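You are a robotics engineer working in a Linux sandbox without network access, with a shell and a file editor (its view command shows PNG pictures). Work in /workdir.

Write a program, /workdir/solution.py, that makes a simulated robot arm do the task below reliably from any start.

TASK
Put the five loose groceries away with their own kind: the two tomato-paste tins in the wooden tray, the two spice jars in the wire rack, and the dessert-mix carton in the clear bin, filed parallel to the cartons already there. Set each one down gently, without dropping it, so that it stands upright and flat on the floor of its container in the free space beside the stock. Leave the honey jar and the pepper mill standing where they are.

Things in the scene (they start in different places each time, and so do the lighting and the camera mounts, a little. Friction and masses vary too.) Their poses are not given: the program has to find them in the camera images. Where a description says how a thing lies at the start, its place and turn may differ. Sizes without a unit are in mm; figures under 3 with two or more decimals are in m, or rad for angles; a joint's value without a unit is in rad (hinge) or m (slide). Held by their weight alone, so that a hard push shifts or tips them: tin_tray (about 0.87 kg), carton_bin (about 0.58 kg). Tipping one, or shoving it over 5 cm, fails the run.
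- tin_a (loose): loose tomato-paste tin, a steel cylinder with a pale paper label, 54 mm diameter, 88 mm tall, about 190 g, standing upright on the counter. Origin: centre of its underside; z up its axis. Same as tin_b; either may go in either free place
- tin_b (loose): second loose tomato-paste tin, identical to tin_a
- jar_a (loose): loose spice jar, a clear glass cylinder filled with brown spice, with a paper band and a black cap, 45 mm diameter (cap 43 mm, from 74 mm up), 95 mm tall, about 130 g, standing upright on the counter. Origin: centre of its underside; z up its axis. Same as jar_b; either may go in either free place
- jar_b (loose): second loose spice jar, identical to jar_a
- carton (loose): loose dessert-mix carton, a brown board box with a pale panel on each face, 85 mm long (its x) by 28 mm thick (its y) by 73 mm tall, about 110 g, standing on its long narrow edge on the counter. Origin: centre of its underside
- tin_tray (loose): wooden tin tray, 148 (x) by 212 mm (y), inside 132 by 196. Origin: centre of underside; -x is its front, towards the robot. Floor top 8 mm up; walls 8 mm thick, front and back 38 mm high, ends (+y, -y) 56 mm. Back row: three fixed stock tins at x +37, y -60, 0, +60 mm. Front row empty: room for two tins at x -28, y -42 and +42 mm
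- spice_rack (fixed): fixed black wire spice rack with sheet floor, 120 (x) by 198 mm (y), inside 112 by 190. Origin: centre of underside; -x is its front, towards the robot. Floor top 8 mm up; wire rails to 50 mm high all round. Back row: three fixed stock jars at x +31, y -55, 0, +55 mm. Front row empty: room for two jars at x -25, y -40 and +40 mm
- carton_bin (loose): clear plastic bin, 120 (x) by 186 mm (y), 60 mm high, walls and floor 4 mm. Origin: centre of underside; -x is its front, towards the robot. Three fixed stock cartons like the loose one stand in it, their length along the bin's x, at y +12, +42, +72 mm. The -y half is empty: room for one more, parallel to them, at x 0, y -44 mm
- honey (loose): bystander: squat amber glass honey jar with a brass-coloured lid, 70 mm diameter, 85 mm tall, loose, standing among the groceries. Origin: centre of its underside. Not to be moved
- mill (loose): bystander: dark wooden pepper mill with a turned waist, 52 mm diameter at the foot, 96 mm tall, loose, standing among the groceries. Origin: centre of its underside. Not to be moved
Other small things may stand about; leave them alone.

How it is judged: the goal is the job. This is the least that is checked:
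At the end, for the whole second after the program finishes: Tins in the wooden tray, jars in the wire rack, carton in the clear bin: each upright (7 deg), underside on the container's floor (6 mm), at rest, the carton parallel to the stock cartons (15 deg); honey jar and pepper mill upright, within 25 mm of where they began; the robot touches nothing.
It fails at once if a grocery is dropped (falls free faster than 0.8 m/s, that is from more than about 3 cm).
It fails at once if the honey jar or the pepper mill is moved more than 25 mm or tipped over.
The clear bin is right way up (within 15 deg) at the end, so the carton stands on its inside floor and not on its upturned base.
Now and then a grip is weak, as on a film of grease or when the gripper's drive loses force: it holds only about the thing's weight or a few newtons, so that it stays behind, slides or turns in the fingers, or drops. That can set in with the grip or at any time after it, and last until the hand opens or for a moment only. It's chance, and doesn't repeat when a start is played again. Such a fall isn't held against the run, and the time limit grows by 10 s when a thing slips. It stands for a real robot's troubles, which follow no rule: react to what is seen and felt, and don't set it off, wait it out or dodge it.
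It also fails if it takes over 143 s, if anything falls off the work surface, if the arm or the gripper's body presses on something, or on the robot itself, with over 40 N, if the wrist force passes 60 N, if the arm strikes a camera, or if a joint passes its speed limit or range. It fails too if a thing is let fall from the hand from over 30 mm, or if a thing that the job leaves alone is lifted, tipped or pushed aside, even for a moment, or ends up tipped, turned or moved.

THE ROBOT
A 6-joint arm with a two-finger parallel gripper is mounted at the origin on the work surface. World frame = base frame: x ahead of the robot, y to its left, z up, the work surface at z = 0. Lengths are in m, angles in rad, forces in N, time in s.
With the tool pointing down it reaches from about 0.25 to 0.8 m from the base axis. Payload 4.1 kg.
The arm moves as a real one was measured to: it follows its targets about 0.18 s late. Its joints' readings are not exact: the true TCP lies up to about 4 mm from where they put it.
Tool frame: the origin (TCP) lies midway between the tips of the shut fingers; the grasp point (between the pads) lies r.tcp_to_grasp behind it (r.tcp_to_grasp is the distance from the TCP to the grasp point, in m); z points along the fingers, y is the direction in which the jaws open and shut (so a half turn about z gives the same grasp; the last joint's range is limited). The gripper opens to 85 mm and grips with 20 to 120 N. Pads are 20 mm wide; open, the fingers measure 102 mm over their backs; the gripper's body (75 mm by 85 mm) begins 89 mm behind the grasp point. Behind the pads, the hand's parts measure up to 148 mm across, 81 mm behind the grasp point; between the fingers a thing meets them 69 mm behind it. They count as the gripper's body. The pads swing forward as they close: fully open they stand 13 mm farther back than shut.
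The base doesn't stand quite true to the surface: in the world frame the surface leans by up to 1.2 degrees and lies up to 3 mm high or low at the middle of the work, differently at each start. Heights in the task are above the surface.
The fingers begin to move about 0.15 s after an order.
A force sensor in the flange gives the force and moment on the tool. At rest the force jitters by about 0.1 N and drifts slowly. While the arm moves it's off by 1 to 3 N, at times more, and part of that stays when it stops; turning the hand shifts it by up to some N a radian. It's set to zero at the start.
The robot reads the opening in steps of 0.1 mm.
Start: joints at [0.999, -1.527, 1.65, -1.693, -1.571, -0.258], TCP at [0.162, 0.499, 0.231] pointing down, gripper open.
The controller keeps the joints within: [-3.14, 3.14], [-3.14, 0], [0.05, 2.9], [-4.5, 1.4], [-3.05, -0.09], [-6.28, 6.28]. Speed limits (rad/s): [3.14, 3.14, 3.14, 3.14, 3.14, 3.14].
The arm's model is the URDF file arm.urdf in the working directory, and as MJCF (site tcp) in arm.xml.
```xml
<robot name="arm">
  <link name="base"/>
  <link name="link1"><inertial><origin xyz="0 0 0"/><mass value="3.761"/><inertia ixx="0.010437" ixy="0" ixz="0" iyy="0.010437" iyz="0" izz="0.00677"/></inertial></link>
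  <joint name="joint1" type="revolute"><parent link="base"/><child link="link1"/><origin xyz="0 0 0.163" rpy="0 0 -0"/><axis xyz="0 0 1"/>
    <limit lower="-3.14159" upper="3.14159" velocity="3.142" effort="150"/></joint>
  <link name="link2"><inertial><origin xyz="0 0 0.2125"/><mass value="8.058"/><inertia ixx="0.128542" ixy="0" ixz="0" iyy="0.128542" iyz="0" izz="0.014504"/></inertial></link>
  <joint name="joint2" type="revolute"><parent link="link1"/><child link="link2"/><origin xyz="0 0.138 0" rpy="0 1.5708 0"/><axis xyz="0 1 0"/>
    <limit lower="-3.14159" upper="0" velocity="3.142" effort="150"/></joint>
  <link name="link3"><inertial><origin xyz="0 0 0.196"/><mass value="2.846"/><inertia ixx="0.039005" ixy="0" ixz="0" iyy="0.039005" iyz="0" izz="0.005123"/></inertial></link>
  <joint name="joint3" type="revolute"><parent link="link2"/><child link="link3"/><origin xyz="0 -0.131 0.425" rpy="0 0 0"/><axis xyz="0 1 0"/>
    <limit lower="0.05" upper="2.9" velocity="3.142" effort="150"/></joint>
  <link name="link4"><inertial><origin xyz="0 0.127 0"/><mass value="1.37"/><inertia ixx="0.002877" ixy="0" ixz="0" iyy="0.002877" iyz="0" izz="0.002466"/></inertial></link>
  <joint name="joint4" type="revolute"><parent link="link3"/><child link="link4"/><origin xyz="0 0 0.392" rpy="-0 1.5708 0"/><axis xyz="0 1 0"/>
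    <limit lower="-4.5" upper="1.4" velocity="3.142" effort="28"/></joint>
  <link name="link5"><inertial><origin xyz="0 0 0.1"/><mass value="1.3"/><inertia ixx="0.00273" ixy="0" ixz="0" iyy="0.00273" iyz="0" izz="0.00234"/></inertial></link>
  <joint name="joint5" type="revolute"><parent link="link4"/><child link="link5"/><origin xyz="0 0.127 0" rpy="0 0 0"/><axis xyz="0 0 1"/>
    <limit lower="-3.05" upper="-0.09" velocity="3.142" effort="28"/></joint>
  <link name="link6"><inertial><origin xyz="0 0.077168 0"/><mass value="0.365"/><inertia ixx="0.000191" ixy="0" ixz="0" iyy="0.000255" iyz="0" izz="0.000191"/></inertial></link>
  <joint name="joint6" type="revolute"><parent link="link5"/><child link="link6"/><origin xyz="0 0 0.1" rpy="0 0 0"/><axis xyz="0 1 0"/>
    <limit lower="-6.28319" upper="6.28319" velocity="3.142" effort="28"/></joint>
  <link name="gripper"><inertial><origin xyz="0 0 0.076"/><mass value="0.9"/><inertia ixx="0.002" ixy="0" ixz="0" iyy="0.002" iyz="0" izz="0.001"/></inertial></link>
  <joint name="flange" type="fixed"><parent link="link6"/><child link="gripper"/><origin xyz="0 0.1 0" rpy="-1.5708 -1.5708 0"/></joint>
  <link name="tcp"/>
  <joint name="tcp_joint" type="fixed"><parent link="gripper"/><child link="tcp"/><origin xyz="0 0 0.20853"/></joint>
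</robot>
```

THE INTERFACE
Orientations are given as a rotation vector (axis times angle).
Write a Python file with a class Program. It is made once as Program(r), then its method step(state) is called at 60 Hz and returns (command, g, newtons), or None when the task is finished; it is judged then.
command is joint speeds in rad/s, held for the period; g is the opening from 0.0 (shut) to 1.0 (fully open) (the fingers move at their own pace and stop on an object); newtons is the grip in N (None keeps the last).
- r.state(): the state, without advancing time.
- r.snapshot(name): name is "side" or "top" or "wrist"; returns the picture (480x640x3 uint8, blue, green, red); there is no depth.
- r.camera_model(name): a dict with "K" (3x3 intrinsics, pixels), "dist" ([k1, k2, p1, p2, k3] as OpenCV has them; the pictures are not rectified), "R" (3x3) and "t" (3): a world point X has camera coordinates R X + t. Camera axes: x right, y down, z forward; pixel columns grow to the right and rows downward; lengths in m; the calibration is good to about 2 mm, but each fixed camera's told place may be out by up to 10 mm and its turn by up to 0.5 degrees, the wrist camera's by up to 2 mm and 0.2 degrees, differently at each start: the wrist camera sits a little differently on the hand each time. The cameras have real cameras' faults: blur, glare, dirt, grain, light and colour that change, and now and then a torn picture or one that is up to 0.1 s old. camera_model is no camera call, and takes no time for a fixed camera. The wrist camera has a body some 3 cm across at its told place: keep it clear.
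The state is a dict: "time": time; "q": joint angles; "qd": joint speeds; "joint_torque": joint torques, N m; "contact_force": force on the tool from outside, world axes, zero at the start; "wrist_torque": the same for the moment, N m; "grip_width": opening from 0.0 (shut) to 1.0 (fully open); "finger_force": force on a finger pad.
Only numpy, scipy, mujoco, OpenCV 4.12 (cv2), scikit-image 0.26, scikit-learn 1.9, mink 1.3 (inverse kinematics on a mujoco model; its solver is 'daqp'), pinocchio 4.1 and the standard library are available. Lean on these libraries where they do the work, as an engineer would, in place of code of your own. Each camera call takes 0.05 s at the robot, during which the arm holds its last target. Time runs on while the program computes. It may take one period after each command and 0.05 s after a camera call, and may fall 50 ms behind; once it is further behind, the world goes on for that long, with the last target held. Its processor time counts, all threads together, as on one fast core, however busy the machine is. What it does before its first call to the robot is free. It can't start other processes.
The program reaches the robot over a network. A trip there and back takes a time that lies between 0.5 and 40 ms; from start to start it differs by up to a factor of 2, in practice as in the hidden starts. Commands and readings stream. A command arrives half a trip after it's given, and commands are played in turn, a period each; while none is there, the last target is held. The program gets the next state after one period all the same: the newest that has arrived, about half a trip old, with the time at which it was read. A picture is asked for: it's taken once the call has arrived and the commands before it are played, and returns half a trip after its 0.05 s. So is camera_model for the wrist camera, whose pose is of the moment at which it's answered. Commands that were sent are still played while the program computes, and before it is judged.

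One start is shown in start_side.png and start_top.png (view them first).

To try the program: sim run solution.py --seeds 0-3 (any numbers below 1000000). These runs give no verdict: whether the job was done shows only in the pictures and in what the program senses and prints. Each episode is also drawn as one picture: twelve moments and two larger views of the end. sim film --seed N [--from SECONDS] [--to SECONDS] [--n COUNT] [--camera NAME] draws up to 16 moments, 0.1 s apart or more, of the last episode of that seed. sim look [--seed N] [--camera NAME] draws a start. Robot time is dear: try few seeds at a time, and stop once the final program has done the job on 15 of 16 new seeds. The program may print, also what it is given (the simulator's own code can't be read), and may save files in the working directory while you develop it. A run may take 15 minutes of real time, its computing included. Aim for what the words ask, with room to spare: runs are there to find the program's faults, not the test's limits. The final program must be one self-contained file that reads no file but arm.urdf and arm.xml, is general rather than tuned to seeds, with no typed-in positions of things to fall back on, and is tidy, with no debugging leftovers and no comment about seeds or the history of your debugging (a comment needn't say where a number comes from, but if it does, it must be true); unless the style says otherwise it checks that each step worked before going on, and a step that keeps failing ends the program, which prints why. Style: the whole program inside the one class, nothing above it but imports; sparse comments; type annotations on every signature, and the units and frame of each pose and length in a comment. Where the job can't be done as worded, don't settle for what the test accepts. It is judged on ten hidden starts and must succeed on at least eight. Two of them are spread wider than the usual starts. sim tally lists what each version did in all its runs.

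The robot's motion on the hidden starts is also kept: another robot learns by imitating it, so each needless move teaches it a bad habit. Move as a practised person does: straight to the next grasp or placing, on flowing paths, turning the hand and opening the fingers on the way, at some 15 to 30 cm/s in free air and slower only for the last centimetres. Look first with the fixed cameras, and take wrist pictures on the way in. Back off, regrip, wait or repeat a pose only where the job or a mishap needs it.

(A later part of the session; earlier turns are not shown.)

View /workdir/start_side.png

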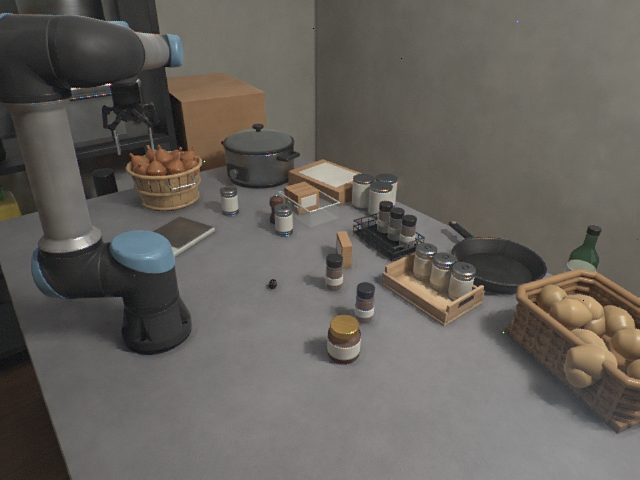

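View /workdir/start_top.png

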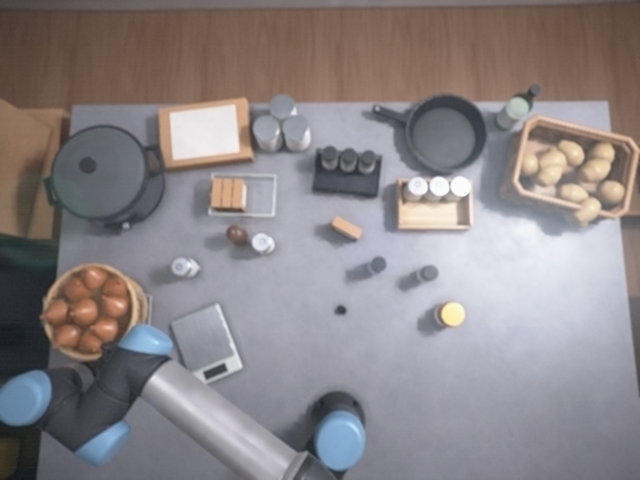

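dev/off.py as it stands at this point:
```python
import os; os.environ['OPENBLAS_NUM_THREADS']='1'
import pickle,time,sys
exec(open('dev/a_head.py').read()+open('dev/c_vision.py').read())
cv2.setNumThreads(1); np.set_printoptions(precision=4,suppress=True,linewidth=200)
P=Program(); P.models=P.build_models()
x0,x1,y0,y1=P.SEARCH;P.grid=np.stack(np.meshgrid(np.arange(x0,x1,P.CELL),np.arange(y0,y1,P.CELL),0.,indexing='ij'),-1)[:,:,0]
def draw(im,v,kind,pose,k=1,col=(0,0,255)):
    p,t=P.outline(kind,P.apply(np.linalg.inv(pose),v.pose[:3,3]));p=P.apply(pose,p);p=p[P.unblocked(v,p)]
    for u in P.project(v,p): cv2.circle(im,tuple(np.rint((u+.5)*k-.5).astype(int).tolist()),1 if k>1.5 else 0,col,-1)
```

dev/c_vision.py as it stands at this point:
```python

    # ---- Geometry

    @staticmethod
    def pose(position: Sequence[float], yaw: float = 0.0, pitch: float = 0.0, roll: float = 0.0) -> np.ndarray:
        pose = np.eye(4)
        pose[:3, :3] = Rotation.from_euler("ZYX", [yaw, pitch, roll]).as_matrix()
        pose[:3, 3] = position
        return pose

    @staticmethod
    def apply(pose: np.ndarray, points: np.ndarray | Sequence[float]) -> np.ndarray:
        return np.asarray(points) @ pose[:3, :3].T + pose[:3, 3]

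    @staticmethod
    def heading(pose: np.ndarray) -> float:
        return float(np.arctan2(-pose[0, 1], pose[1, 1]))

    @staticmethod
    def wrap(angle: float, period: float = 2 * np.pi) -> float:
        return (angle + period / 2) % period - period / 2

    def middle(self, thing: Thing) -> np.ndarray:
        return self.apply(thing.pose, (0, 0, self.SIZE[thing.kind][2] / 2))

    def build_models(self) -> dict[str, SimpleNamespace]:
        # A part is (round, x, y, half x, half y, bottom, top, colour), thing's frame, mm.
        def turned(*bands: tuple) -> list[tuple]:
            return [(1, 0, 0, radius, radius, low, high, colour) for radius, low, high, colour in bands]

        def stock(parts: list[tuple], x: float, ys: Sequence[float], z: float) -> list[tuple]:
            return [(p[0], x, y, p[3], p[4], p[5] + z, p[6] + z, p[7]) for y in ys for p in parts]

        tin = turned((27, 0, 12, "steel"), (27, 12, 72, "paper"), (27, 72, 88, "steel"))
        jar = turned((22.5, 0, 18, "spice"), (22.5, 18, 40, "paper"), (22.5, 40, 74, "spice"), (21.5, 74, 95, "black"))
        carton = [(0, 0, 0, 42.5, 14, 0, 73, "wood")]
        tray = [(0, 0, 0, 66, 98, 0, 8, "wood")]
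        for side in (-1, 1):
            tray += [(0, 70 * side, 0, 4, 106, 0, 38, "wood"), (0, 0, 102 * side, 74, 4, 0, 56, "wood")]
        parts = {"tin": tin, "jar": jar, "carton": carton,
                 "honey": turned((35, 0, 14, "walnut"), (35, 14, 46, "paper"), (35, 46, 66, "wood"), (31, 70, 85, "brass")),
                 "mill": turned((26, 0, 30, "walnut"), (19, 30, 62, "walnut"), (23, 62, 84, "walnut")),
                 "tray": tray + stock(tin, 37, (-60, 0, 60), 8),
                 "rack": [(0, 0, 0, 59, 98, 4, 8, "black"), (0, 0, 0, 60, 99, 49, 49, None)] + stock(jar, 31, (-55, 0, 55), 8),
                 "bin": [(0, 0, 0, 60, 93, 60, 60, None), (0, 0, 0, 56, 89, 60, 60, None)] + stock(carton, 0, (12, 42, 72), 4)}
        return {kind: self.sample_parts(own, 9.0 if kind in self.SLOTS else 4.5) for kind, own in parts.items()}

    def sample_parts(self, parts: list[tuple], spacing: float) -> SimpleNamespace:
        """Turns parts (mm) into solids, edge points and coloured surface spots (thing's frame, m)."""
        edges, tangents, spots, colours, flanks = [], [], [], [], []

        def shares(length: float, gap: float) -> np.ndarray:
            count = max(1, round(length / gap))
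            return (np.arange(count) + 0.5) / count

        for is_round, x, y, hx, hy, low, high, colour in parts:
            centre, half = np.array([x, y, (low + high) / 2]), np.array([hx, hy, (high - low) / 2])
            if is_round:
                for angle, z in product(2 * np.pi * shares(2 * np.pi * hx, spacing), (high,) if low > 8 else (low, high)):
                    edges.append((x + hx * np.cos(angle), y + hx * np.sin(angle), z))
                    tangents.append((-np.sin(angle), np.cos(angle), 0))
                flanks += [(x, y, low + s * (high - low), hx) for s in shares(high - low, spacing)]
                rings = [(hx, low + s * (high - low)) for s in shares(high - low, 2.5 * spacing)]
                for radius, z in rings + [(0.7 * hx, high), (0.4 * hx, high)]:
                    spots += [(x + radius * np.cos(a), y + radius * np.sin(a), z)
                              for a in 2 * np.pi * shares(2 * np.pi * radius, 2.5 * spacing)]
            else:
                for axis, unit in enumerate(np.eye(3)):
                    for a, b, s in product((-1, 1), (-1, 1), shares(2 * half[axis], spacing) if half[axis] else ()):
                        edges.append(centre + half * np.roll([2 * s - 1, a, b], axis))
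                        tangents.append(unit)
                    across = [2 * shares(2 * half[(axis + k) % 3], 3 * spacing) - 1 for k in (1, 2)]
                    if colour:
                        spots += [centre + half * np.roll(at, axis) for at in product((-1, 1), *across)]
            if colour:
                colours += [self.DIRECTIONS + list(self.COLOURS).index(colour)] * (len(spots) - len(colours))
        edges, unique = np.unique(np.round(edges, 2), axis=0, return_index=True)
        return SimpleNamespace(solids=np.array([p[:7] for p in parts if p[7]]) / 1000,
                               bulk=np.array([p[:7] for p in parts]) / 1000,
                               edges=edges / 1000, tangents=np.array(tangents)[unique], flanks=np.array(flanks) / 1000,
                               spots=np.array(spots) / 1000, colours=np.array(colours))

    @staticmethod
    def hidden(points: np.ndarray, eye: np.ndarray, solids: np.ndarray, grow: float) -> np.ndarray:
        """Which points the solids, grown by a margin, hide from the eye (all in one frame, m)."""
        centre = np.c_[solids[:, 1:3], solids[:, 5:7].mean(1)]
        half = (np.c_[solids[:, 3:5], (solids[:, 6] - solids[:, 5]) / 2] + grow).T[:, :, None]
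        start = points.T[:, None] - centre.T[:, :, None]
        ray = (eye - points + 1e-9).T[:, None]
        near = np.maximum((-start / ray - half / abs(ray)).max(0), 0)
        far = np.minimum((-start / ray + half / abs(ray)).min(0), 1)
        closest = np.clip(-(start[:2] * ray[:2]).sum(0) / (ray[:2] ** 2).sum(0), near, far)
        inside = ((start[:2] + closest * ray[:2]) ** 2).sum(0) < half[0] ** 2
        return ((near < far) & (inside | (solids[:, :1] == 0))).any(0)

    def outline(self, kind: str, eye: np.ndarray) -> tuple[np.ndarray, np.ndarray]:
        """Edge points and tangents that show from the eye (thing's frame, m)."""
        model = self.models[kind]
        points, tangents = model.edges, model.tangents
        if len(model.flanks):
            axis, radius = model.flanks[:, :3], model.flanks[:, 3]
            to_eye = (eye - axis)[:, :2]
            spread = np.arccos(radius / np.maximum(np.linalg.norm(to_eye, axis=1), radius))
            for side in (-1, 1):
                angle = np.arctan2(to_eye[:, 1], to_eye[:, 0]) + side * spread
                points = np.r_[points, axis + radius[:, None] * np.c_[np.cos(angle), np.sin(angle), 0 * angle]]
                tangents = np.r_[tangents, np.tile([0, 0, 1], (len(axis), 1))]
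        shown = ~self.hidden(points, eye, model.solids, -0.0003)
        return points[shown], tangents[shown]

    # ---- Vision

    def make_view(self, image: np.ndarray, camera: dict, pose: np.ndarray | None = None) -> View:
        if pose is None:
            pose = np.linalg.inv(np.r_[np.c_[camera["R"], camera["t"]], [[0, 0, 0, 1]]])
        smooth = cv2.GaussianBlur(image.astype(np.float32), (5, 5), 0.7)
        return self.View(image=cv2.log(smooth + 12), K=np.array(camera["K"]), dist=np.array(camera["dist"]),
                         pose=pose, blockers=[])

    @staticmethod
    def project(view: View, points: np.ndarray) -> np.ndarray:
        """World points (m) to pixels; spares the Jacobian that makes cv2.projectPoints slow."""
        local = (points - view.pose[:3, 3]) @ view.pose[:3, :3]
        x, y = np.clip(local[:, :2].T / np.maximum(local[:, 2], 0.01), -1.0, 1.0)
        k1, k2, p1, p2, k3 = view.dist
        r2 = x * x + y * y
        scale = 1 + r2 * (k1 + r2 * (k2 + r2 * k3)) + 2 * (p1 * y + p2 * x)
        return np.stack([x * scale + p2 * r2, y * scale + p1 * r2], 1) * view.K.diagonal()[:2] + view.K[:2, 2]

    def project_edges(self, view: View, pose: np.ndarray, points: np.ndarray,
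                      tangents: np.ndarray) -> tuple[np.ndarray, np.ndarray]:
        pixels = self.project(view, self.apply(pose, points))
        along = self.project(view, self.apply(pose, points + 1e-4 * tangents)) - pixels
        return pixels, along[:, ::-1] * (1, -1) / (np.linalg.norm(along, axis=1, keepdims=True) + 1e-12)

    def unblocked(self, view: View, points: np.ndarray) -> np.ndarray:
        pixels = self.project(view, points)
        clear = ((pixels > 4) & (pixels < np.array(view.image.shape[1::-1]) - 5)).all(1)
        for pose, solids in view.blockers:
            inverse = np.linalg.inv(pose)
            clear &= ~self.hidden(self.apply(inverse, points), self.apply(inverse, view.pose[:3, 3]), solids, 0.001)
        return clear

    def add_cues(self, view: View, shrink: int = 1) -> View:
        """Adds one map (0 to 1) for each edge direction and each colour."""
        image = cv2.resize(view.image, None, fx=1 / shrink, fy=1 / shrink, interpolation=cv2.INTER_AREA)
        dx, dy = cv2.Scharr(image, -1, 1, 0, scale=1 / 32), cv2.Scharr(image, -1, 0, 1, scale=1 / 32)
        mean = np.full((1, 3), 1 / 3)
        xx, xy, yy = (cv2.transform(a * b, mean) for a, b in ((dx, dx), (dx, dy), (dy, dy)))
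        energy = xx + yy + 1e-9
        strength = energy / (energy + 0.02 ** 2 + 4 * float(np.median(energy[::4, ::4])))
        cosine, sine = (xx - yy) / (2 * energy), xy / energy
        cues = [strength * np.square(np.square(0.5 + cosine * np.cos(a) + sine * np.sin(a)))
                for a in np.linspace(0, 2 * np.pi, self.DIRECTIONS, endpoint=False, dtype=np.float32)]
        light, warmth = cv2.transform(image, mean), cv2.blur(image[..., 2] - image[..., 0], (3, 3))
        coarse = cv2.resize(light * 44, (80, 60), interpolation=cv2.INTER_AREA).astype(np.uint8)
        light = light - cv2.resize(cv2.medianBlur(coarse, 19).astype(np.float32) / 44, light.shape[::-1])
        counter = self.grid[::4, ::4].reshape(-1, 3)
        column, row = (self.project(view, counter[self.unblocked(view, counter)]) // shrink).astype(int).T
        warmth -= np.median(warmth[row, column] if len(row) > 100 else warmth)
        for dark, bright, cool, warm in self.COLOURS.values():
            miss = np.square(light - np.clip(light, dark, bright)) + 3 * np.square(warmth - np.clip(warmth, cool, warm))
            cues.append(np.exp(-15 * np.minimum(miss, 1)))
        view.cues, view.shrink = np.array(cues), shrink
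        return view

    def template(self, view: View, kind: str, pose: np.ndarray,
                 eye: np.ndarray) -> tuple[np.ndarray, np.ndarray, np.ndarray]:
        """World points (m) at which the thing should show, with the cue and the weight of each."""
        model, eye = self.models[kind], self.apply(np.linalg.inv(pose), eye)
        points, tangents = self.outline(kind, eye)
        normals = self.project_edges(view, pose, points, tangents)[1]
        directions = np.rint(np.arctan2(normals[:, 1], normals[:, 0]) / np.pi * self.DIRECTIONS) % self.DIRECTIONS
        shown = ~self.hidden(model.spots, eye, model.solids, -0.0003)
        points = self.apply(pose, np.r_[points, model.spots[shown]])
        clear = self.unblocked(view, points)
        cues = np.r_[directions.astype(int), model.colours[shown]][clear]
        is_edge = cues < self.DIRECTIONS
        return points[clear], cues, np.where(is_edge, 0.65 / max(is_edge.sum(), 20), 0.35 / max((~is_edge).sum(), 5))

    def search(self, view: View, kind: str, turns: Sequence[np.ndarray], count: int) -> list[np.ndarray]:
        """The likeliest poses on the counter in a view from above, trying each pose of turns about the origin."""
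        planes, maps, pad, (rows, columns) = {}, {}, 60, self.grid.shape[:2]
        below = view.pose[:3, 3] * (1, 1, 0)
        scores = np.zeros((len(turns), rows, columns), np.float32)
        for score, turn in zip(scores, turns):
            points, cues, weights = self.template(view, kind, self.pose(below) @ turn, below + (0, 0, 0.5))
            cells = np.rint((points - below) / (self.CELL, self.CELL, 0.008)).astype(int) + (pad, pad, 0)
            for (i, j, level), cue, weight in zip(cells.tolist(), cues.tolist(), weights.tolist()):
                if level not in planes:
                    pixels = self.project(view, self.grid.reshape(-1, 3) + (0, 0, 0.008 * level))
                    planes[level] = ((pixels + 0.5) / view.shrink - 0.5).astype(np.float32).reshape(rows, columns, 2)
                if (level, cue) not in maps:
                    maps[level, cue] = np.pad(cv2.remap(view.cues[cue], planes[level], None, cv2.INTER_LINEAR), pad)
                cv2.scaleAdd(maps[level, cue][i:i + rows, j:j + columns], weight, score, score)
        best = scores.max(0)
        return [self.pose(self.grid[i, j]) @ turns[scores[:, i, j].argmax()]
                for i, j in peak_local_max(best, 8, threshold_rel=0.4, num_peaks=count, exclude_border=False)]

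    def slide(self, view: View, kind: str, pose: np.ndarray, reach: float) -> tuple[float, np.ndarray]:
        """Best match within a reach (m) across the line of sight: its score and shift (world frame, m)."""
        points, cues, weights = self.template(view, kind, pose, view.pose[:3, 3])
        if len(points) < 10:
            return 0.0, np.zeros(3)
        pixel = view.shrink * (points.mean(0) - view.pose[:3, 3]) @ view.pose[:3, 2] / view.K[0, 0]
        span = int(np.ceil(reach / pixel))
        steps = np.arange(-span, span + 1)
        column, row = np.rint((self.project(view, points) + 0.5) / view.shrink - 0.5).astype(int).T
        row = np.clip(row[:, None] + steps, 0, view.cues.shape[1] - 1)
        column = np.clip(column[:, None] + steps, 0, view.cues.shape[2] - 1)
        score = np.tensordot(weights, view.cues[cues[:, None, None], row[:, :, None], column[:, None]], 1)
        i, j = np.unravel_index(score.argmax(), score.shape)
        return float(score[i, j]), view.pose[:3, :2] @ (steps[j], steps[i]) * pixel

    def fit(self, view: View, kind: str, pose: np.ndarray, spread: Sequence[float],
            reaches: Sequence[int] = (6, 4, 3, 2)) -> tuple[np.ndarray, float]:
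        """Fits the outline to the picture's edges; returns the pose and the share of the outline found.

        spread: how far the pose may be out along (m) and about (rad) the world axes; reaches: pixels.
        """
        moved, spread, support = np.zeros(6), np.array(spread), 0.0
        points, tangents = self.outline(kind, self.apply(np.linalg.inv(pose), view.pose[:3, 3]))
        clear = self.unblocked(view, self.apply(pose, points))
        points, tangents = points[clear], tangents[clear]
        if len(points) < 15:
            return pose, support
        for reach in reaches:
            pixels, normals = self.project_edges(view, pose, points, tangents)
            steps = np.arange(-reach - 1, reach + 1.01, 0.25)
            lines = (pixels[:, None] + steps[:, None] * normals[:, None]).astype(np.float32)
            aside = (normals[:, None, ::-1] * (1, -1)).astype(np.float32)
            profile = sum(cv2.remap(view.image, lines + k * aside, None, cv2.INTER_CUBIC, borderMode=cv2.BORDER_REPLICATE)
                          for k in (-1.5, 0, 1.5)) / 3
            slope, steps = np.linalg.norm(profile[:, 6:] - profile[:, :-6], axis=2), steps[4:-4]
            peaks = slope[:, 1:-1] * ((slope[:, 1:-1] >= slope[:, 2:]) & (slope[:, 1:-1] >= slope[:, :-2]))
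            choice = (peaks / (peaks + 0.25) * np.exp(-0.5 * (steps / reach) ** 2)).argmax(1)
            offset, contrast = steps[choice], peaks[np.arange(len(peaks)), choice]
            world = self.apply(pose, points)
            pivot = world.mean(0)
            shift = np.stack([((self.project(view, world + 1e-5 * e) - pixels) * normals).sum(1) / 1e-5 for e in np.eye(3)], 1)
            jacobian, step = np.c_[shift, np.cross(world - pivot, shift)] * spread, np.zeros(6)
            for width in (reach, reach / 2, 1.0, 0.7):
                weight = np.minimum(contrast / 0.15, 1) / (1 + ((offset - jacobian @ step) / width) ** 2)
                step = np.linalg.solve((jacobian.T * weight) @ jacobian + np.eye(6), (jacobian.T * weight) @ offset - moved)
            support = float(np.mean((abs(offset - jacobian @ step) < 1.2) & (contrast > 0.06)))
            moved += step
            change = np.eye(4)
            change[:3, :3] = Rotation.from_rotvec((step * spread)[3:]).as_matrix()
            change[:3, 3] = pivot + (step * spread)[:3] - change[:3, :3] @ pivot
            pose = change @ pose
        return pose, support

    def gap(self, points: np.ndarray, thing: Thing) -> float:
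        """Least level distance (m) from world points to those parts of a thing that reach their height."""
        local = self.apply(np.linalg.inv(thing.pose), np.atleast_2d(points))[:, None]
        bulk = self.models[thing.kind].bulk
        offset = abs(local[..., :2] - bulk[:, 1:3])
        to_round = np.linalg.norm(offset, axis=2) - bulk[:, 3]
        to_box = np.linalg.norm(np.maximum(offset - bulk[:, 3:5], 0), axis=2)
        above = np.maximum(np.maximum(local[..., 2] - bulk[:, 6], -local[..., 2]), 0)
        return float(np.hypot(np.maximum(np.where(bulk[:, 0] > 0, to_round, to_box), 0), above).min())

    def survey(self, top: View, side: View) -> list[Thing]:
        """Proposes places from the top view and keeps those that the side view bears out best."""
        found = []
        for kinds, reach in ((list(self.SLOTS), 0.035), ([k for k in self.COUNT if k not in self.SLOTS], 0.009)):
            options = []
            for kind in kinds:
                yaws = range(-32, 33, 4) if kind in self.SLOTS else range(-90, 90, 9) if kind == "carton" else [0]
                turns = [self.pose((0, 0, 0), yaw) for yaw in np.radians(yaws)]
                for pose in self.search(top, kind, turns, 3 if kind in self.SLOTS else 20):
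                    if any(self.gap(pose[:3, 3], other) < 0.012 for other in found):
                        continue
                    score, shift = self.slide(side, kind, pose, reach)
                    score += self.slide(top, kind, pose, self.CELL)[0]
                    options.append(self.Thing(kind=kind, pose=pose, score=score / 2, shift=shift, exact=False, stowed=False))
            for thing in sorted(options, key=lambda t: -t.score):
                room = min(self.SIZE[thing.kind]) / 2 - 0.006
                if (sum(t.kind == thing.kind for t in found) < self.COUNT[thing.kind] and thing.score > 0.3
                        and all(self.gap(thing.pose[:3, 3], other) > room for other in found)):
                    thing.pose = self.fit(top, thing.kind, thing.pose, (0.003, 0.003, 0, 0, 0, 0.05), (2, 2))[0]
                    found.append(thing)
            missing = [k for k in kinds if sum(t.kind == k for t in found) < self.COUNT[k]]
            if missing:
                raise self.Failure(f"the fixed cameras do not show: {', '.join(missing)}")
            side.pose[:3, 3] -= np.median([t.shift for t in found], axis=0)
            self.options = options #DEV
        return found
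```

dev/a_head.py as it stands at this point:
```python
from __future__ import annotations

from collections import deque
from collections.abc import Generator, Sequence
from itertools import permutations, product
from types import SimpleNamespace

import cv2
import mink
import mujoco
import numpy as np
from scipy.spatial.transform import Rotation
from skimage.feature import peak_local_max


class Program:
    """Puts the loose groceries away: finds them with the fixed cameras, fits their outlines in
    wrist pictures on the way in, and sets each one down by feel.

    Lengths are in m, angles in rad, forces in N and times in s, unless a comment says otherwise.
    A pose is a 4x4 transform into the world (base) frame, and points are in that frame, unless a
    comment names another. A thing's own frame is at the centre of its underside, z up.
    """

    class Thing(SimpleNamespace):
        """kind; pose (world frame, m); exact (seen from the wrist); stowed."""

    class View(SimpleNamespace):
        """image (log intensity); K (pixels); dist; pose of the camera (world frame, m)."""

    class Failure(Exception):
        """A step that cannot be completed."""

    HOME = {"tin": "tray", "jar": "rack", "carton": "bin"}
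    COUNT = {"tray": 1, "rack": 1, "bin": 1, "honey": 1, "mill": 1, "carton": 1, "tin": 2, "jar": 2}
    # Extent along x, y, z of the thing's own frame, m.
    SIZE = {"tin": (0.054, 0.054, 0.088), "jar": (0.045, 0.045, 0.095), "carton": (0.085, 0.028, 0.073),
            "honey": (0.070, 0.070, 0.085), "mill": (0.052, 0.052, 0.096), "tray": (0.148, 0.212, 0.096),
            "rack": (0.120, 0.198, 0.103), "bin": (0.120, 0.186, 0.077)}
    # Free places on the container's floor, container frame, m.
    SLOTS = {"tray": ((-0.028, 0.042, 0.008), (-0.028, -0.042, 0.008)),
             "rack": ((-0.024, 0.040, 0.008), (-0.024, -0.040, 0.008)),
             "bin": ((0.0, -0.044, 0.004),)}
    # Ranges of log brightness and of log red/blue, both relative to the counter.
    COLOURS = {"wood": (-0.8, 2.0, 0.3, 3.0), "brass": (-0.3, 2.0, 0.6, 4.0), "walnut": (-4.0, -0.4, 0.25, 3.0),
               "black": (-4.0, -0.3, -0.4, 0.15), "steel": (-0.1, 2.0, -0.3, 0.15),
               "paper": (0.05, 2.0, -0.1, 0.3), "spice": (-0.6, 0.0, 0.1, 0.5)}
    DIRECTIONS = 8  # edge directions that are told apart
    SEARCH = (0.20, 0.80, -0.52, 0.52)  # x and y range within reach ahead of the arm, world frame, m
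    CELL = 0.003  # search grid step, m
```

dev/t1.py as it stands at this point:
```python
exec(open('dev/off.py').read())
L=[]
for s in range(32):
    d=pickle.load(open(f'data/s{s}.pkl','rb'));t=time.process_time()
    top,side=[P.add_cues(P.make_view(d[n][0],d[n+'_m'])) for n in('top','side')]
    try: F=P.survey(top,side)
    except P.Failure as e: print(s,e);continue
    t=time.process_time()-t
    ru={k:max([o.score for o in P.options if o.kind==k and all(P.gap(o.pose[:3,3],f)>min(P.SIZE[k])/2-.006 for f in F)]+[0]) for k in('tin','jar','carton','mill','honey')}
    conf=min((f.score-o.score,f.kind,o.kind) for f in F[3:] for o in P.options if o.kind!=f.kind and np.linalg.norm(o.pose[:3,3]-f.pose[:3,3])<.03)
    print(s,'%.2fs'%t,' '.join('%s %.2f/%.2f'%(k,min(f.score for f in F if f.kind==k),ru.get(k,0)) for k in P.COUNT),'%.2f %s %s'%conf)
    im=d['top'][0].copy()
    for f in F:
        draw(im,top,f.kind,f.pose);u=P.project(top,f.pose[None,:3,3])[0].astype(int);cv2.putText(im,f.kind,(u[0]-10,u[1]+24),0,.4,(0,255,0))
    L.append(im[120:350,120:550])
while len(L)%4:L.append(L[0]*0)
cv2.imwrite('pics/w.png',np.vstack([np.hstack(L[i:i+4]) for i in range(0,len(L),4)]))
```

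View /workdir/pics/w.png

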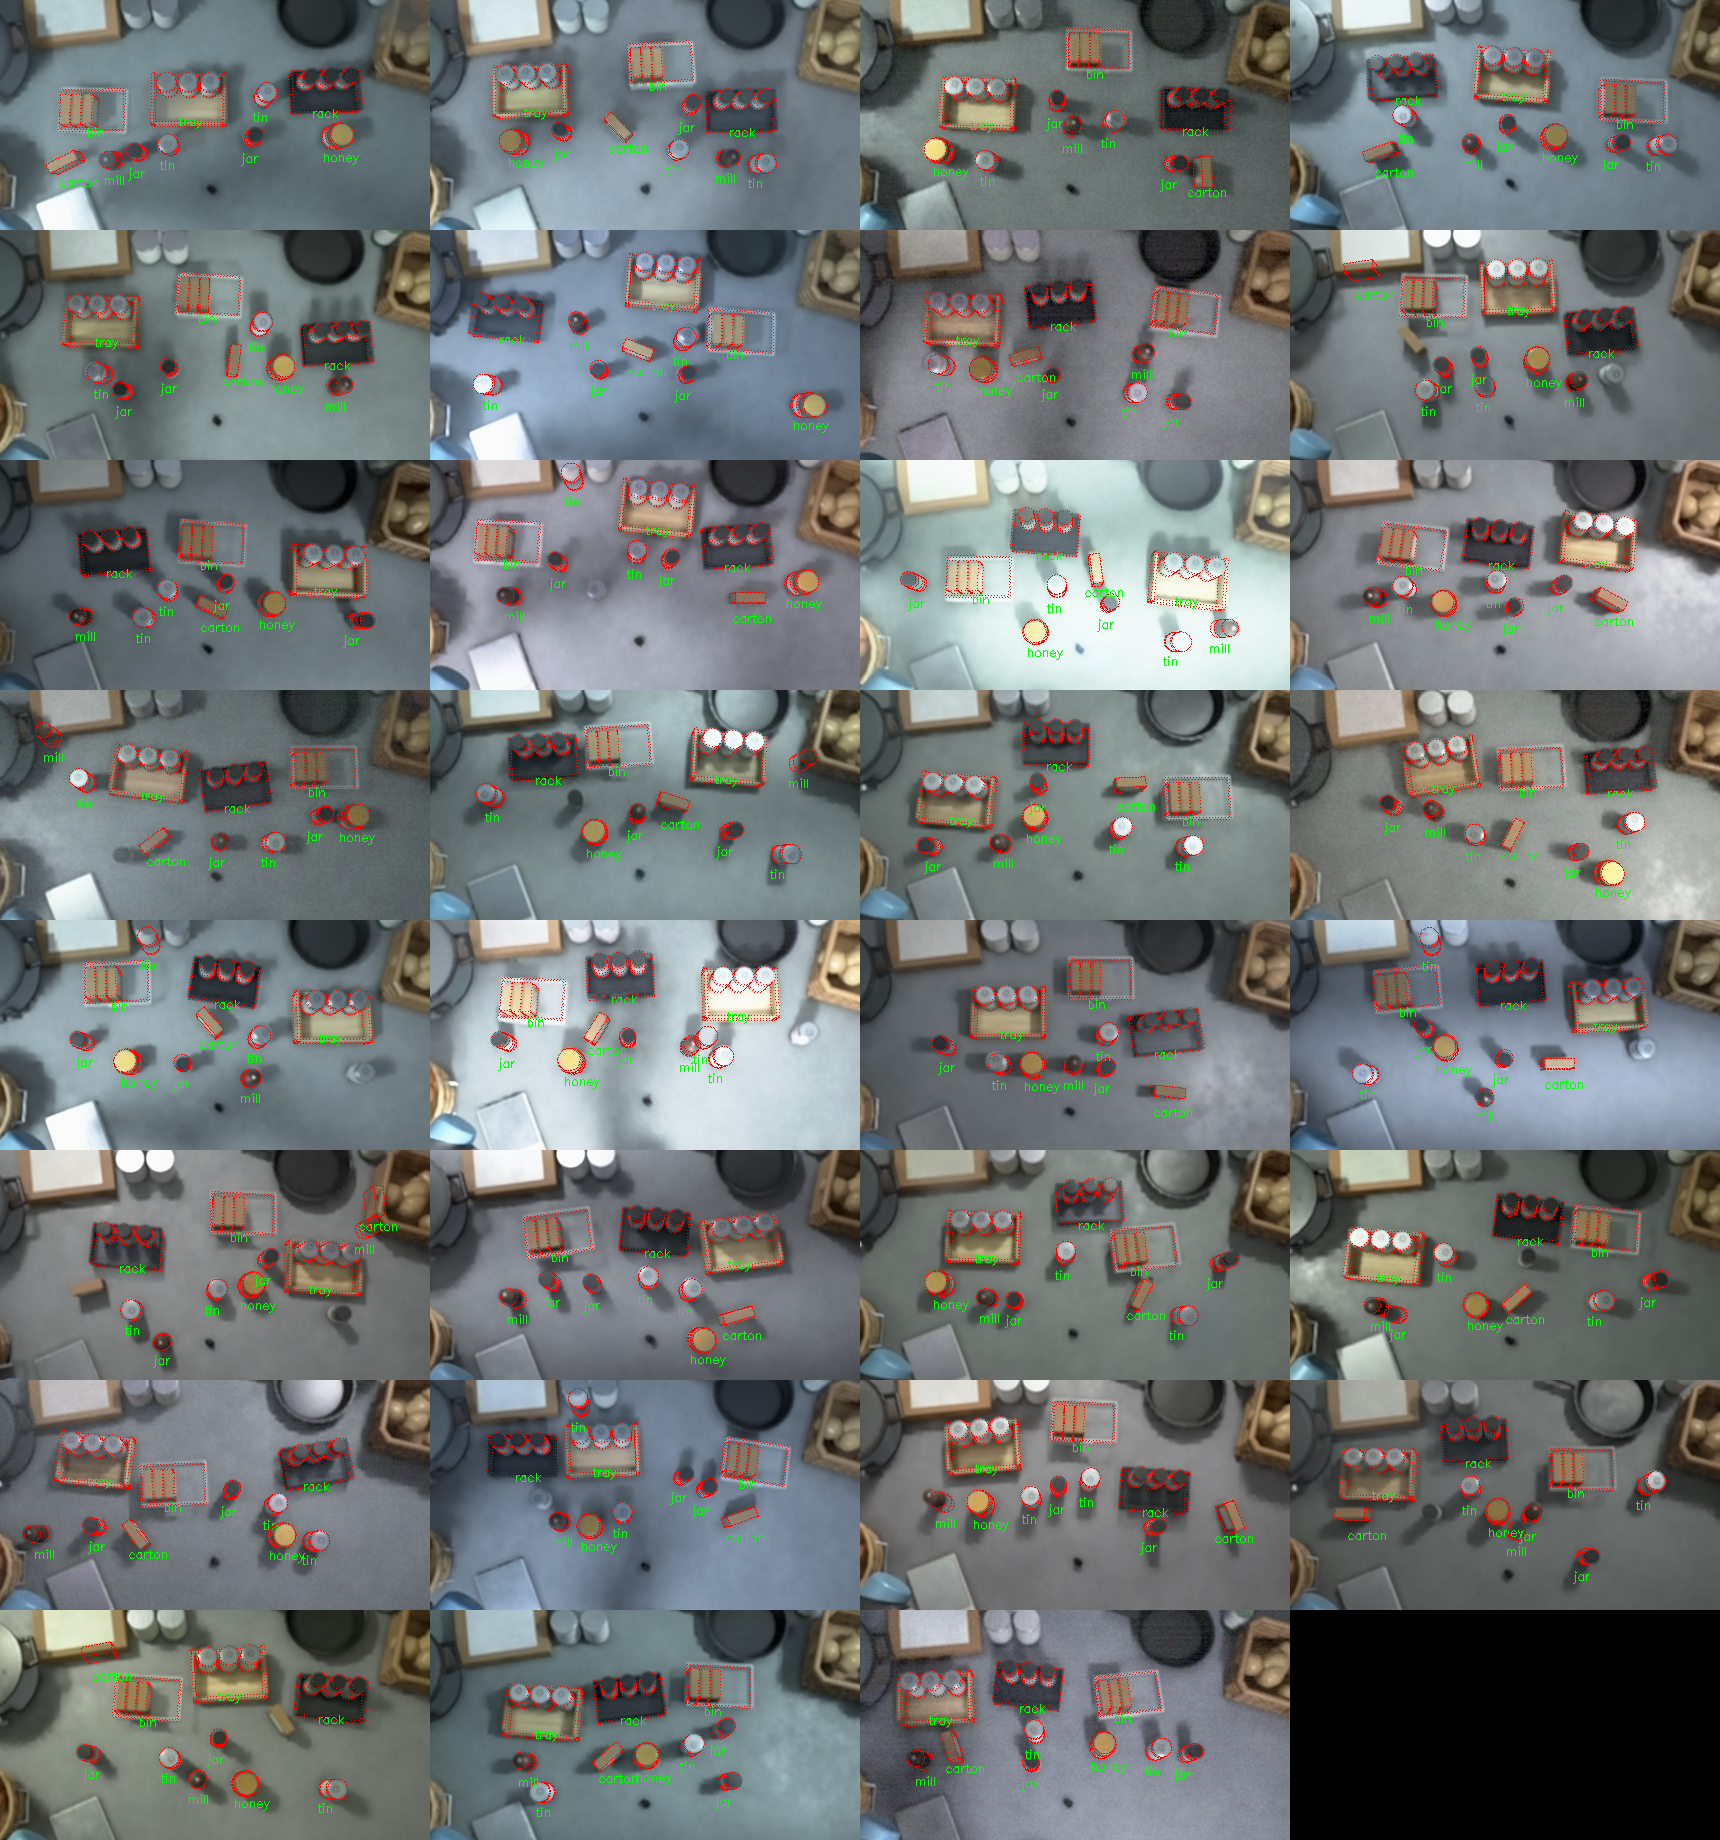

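```bash
cd /workdir; python3 - <<'E'
s=open('dev/c_vision.py').read()
i=s.index('    def survey')
s=s[:i]+'''    def survey(self, top: View, side: View) -> list[Thing]:
        """Proposes places from the top view and keeps those that the side view bears out best."""
        found = []
        for kind, count in self.COUNT.items():
            is_container, options = kind in self.SLOTS, []
            yaws = range(-30, 31, 5) if is_container else range(-90, 90, 10) if kind == "carton" else [0]
            for pose in self.search(top, kind, [self.pose((0, 0, 0), a) for a in np.radians(yaws)], 2 if is_container else 8, found):
                pose = self.fit(top, kind, pose, (0.002, 0.002, 0, 0, 0, 0.05 * (len(yaws) > 1)), (2,))[0]
                score, shift = self.slide(side, kind, pose, 0.035 if is_container else 0.008)
                score = (score + self.slide(top, kind, pose, 0.001)[0]) / 2
                if not is_container:  # what stands behind the containers is unlikely to be a grocery
                    score -= 2 * max(0, pose[0, 3] - max(t.pose[0, 3] for t in found))
                options.append(self.Thing(kind=kind, pose=pose, score=score, shift=shift, exact=False, stowed=False))
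            self.options[kind] = sorted(options, key=lambda t: -t.score) #DEV
            for _ in range(count):
                options = [t for t in options if all(self.gap(t.pose[:3, 3], other) > 0.012 for other in found)]
                best = max(options, key=lambda t: t.score, default=None)
                if best is None or best.score < 0.33:
                    raise self.Failure(f"the fixed cameras do not show a {kind}")
                found.append(best)
                side.blockers.append((best.pose, self.models[kind].solids))
            if len(found) == len(self.SLOTS):  # brings the two cameras' calibrations into agreement
                side.pose[:3, 3] -= np.median([t.shift for t in found], axis=0)
        return found
'''
s=s.replace("turns: Sequence[np.ndarray], count: int) -> list","turns: Sequence[np.ndarray], count: int,\n               known: Sequence[Thing]) -> list")
s=s.replace('''        best = scores.max(0)
        return [self.pose(self.grid[i, j]) @ turns[scores[:, i, j].argmax()]
                for i, j in peak_local_max(best, 8, threshold_rel=0.4, num_peaks=count, exclude_border=False)]
''','''        peaks = peak_local_max(scores.max(0), 8, threshold_rel=0.4, num_peaks=40, exclude_border=False)
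        free = ((i, j) for i, j in peaks if all(self.gap(self.grid[i, j], thing) > 0.012 for thing in known))
        return [self.pose(self.grid[i, j]) @ turns[scores[:, i, j].argmax()] for i, j in islice(free, count)]
''')
s=s.replace('''        edges, unique = np''','''        if spacing < 9:
            is_round, _, _, hx, hy = parts[0][:5]
            for a in 2 * np.pi * shares(16, 1):
                c, s = np.cos(a), np.sin(a)
                spots.append(np.array([(hx + 14) * c, (hy + 14) * s, 0]) / (1 if is_round else max(abs(c), abs(s))))
                colours.append(self.DIRECTIONS + list(self.COLOURS).index("counter"))
        edges, unique = np''') if 0 else s
open('dev/c_vision.py','w').write(s)
s=open('dev/a_head.py').read().replace('import permutations','import islice, permutations').replace('"carton": 1, "tin": 2, "jar": 2','"carton": 1, "jar": 2, "tin": 2')
open('dev/a_head.py','w').write(s)
E
cat > dev/t1.py <<'E'
exec(open('dev/off.py').read())
L=[];P.options={};GT={};M={}
import glob
for s in range(len(glob.glob('data/s[0-9]*.pkl'))):
    d=pickle.load(open(f'data/s{s}.pkl','rb'));t=time.process_time()
    top,side=[P.add_cues(P.make_view(d[n][0],d[n+'_m'])) for n in('top','side')]
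    try: F=P.survey(top,side)
    except P.Failure as e: print(s,e);continue
    t=time.process_time()-t
    GT[s]=([(f.kind,f.pose,f.shift) for f in F],side.pose)
    m={k:(P.options[k][c-1].score,P.options[k][c].score) for k,c in P.COUNT.items()}
    for k in m: M.setdefault(k,[]).append((m[k][0]-m[k][1],m[k][0],s))
    im=d['top'][0].copy()
    for f in F:
        draw(im,top,f.kind,f.pose);u=P.project(top,f.pose[None,:3,3])[0].astype(int);cv2.putText(im,f.kind,(u[0]-10,u[1]+24),0,.4,(0,255,0))
    L.append(im[120:350,120:550])
print(t)
for k in M: print(k,'min %.2f'%min(x[1] for x in M[k]),'mean margin %.2f'%np.mean([x[0] for x in M[k]]),['%.2f(%.2f)#%d'%x for x in sorted(M[k])[:6]])
while len(L)%4:L.append(L[0]*0)
cv2.imwrite('pics/w.png',np.vstack([np.hstack(L[i:i+4]) for i in range(0,len(L),4)]))
pickle.dump(GT,open('data/gt.pkl','wb'))
E
python3 dev/t1.py
cat > dev/t2.py <<'E'
src=open('dev/off.py').read().replace("open('dev/c_vision.py').read()","open('dev/c_vision.py').read().replace('view.cues, view.shrink =','view.lw=np.dstack([light,warmth]);view.cues, view.shrink =')")
exec(src)
GT=pickle.load(open('data/gt.pkl','rb'));S={};XY=[];C=[]
for s,(F,sp) in GT.items():
    d=pickle.load(open(f'data/s{s}.pkl','rb'))
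    top,side=[P.add_cues(P.make_view(d[n][0],d[n+'_m'])) for n in('top','side')];side.pose=sp
    C+=[[*f[1][:2,3],P.heading(f[1])] for f in F[:3]]
    for k,pose,sh in F[3:]:
        XY.append(pose[:2,3])
        for n,v,p in(('top',top,pose),('side',side,P.pose(sh)@pose)):
            pts,c,w=P.template(v,k,p,v.pose[:3,3]);u=np.rint(P.project(v,pts)).astype(int)
            for ci in set(c[c>=8]): S.setdefault((k,list(P.COLOURS)[ci-8],n),[]).append(np.median(v.lw[u[c==ci,1],u[c==ci,0]],0))
np.set_printoptions(precision=2)
for k in sorted(S): print(k,*np.percentile(S[k],[0,10,50,90,100],axis=0).T)
print(np.percentile(XY,[0,3,50,97,100],axis=0).T,np.percentile(C,[0,3,50,97,100],axis=0).T)
E
python3 dev/t2.py
```

View /workdir/pics/w.png

```text
Traceback (most recent call last):
  File "/workdir/dev/t1.py", line 11, in <module>
    m={k:(P.options[k][c-1].score,P.options[k][c].score) for k,c in P.COUNT.items()}
                                  ~~~~~~~~~~~~^^^
IndexError: list index out of range
Traceback (most recent call last):
  File "/workdir/dev/t2.py", line 3, in <module>
    GT=pickle.load(open('data/gt.pkl','rb'));S={};XY=[];C=[]
                   ~~~~^^^^^^^^^^^^^^^^^^^^
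FileNotFoundError: [Errno 2] No such file or directory: 'data/gt.pkl'
```

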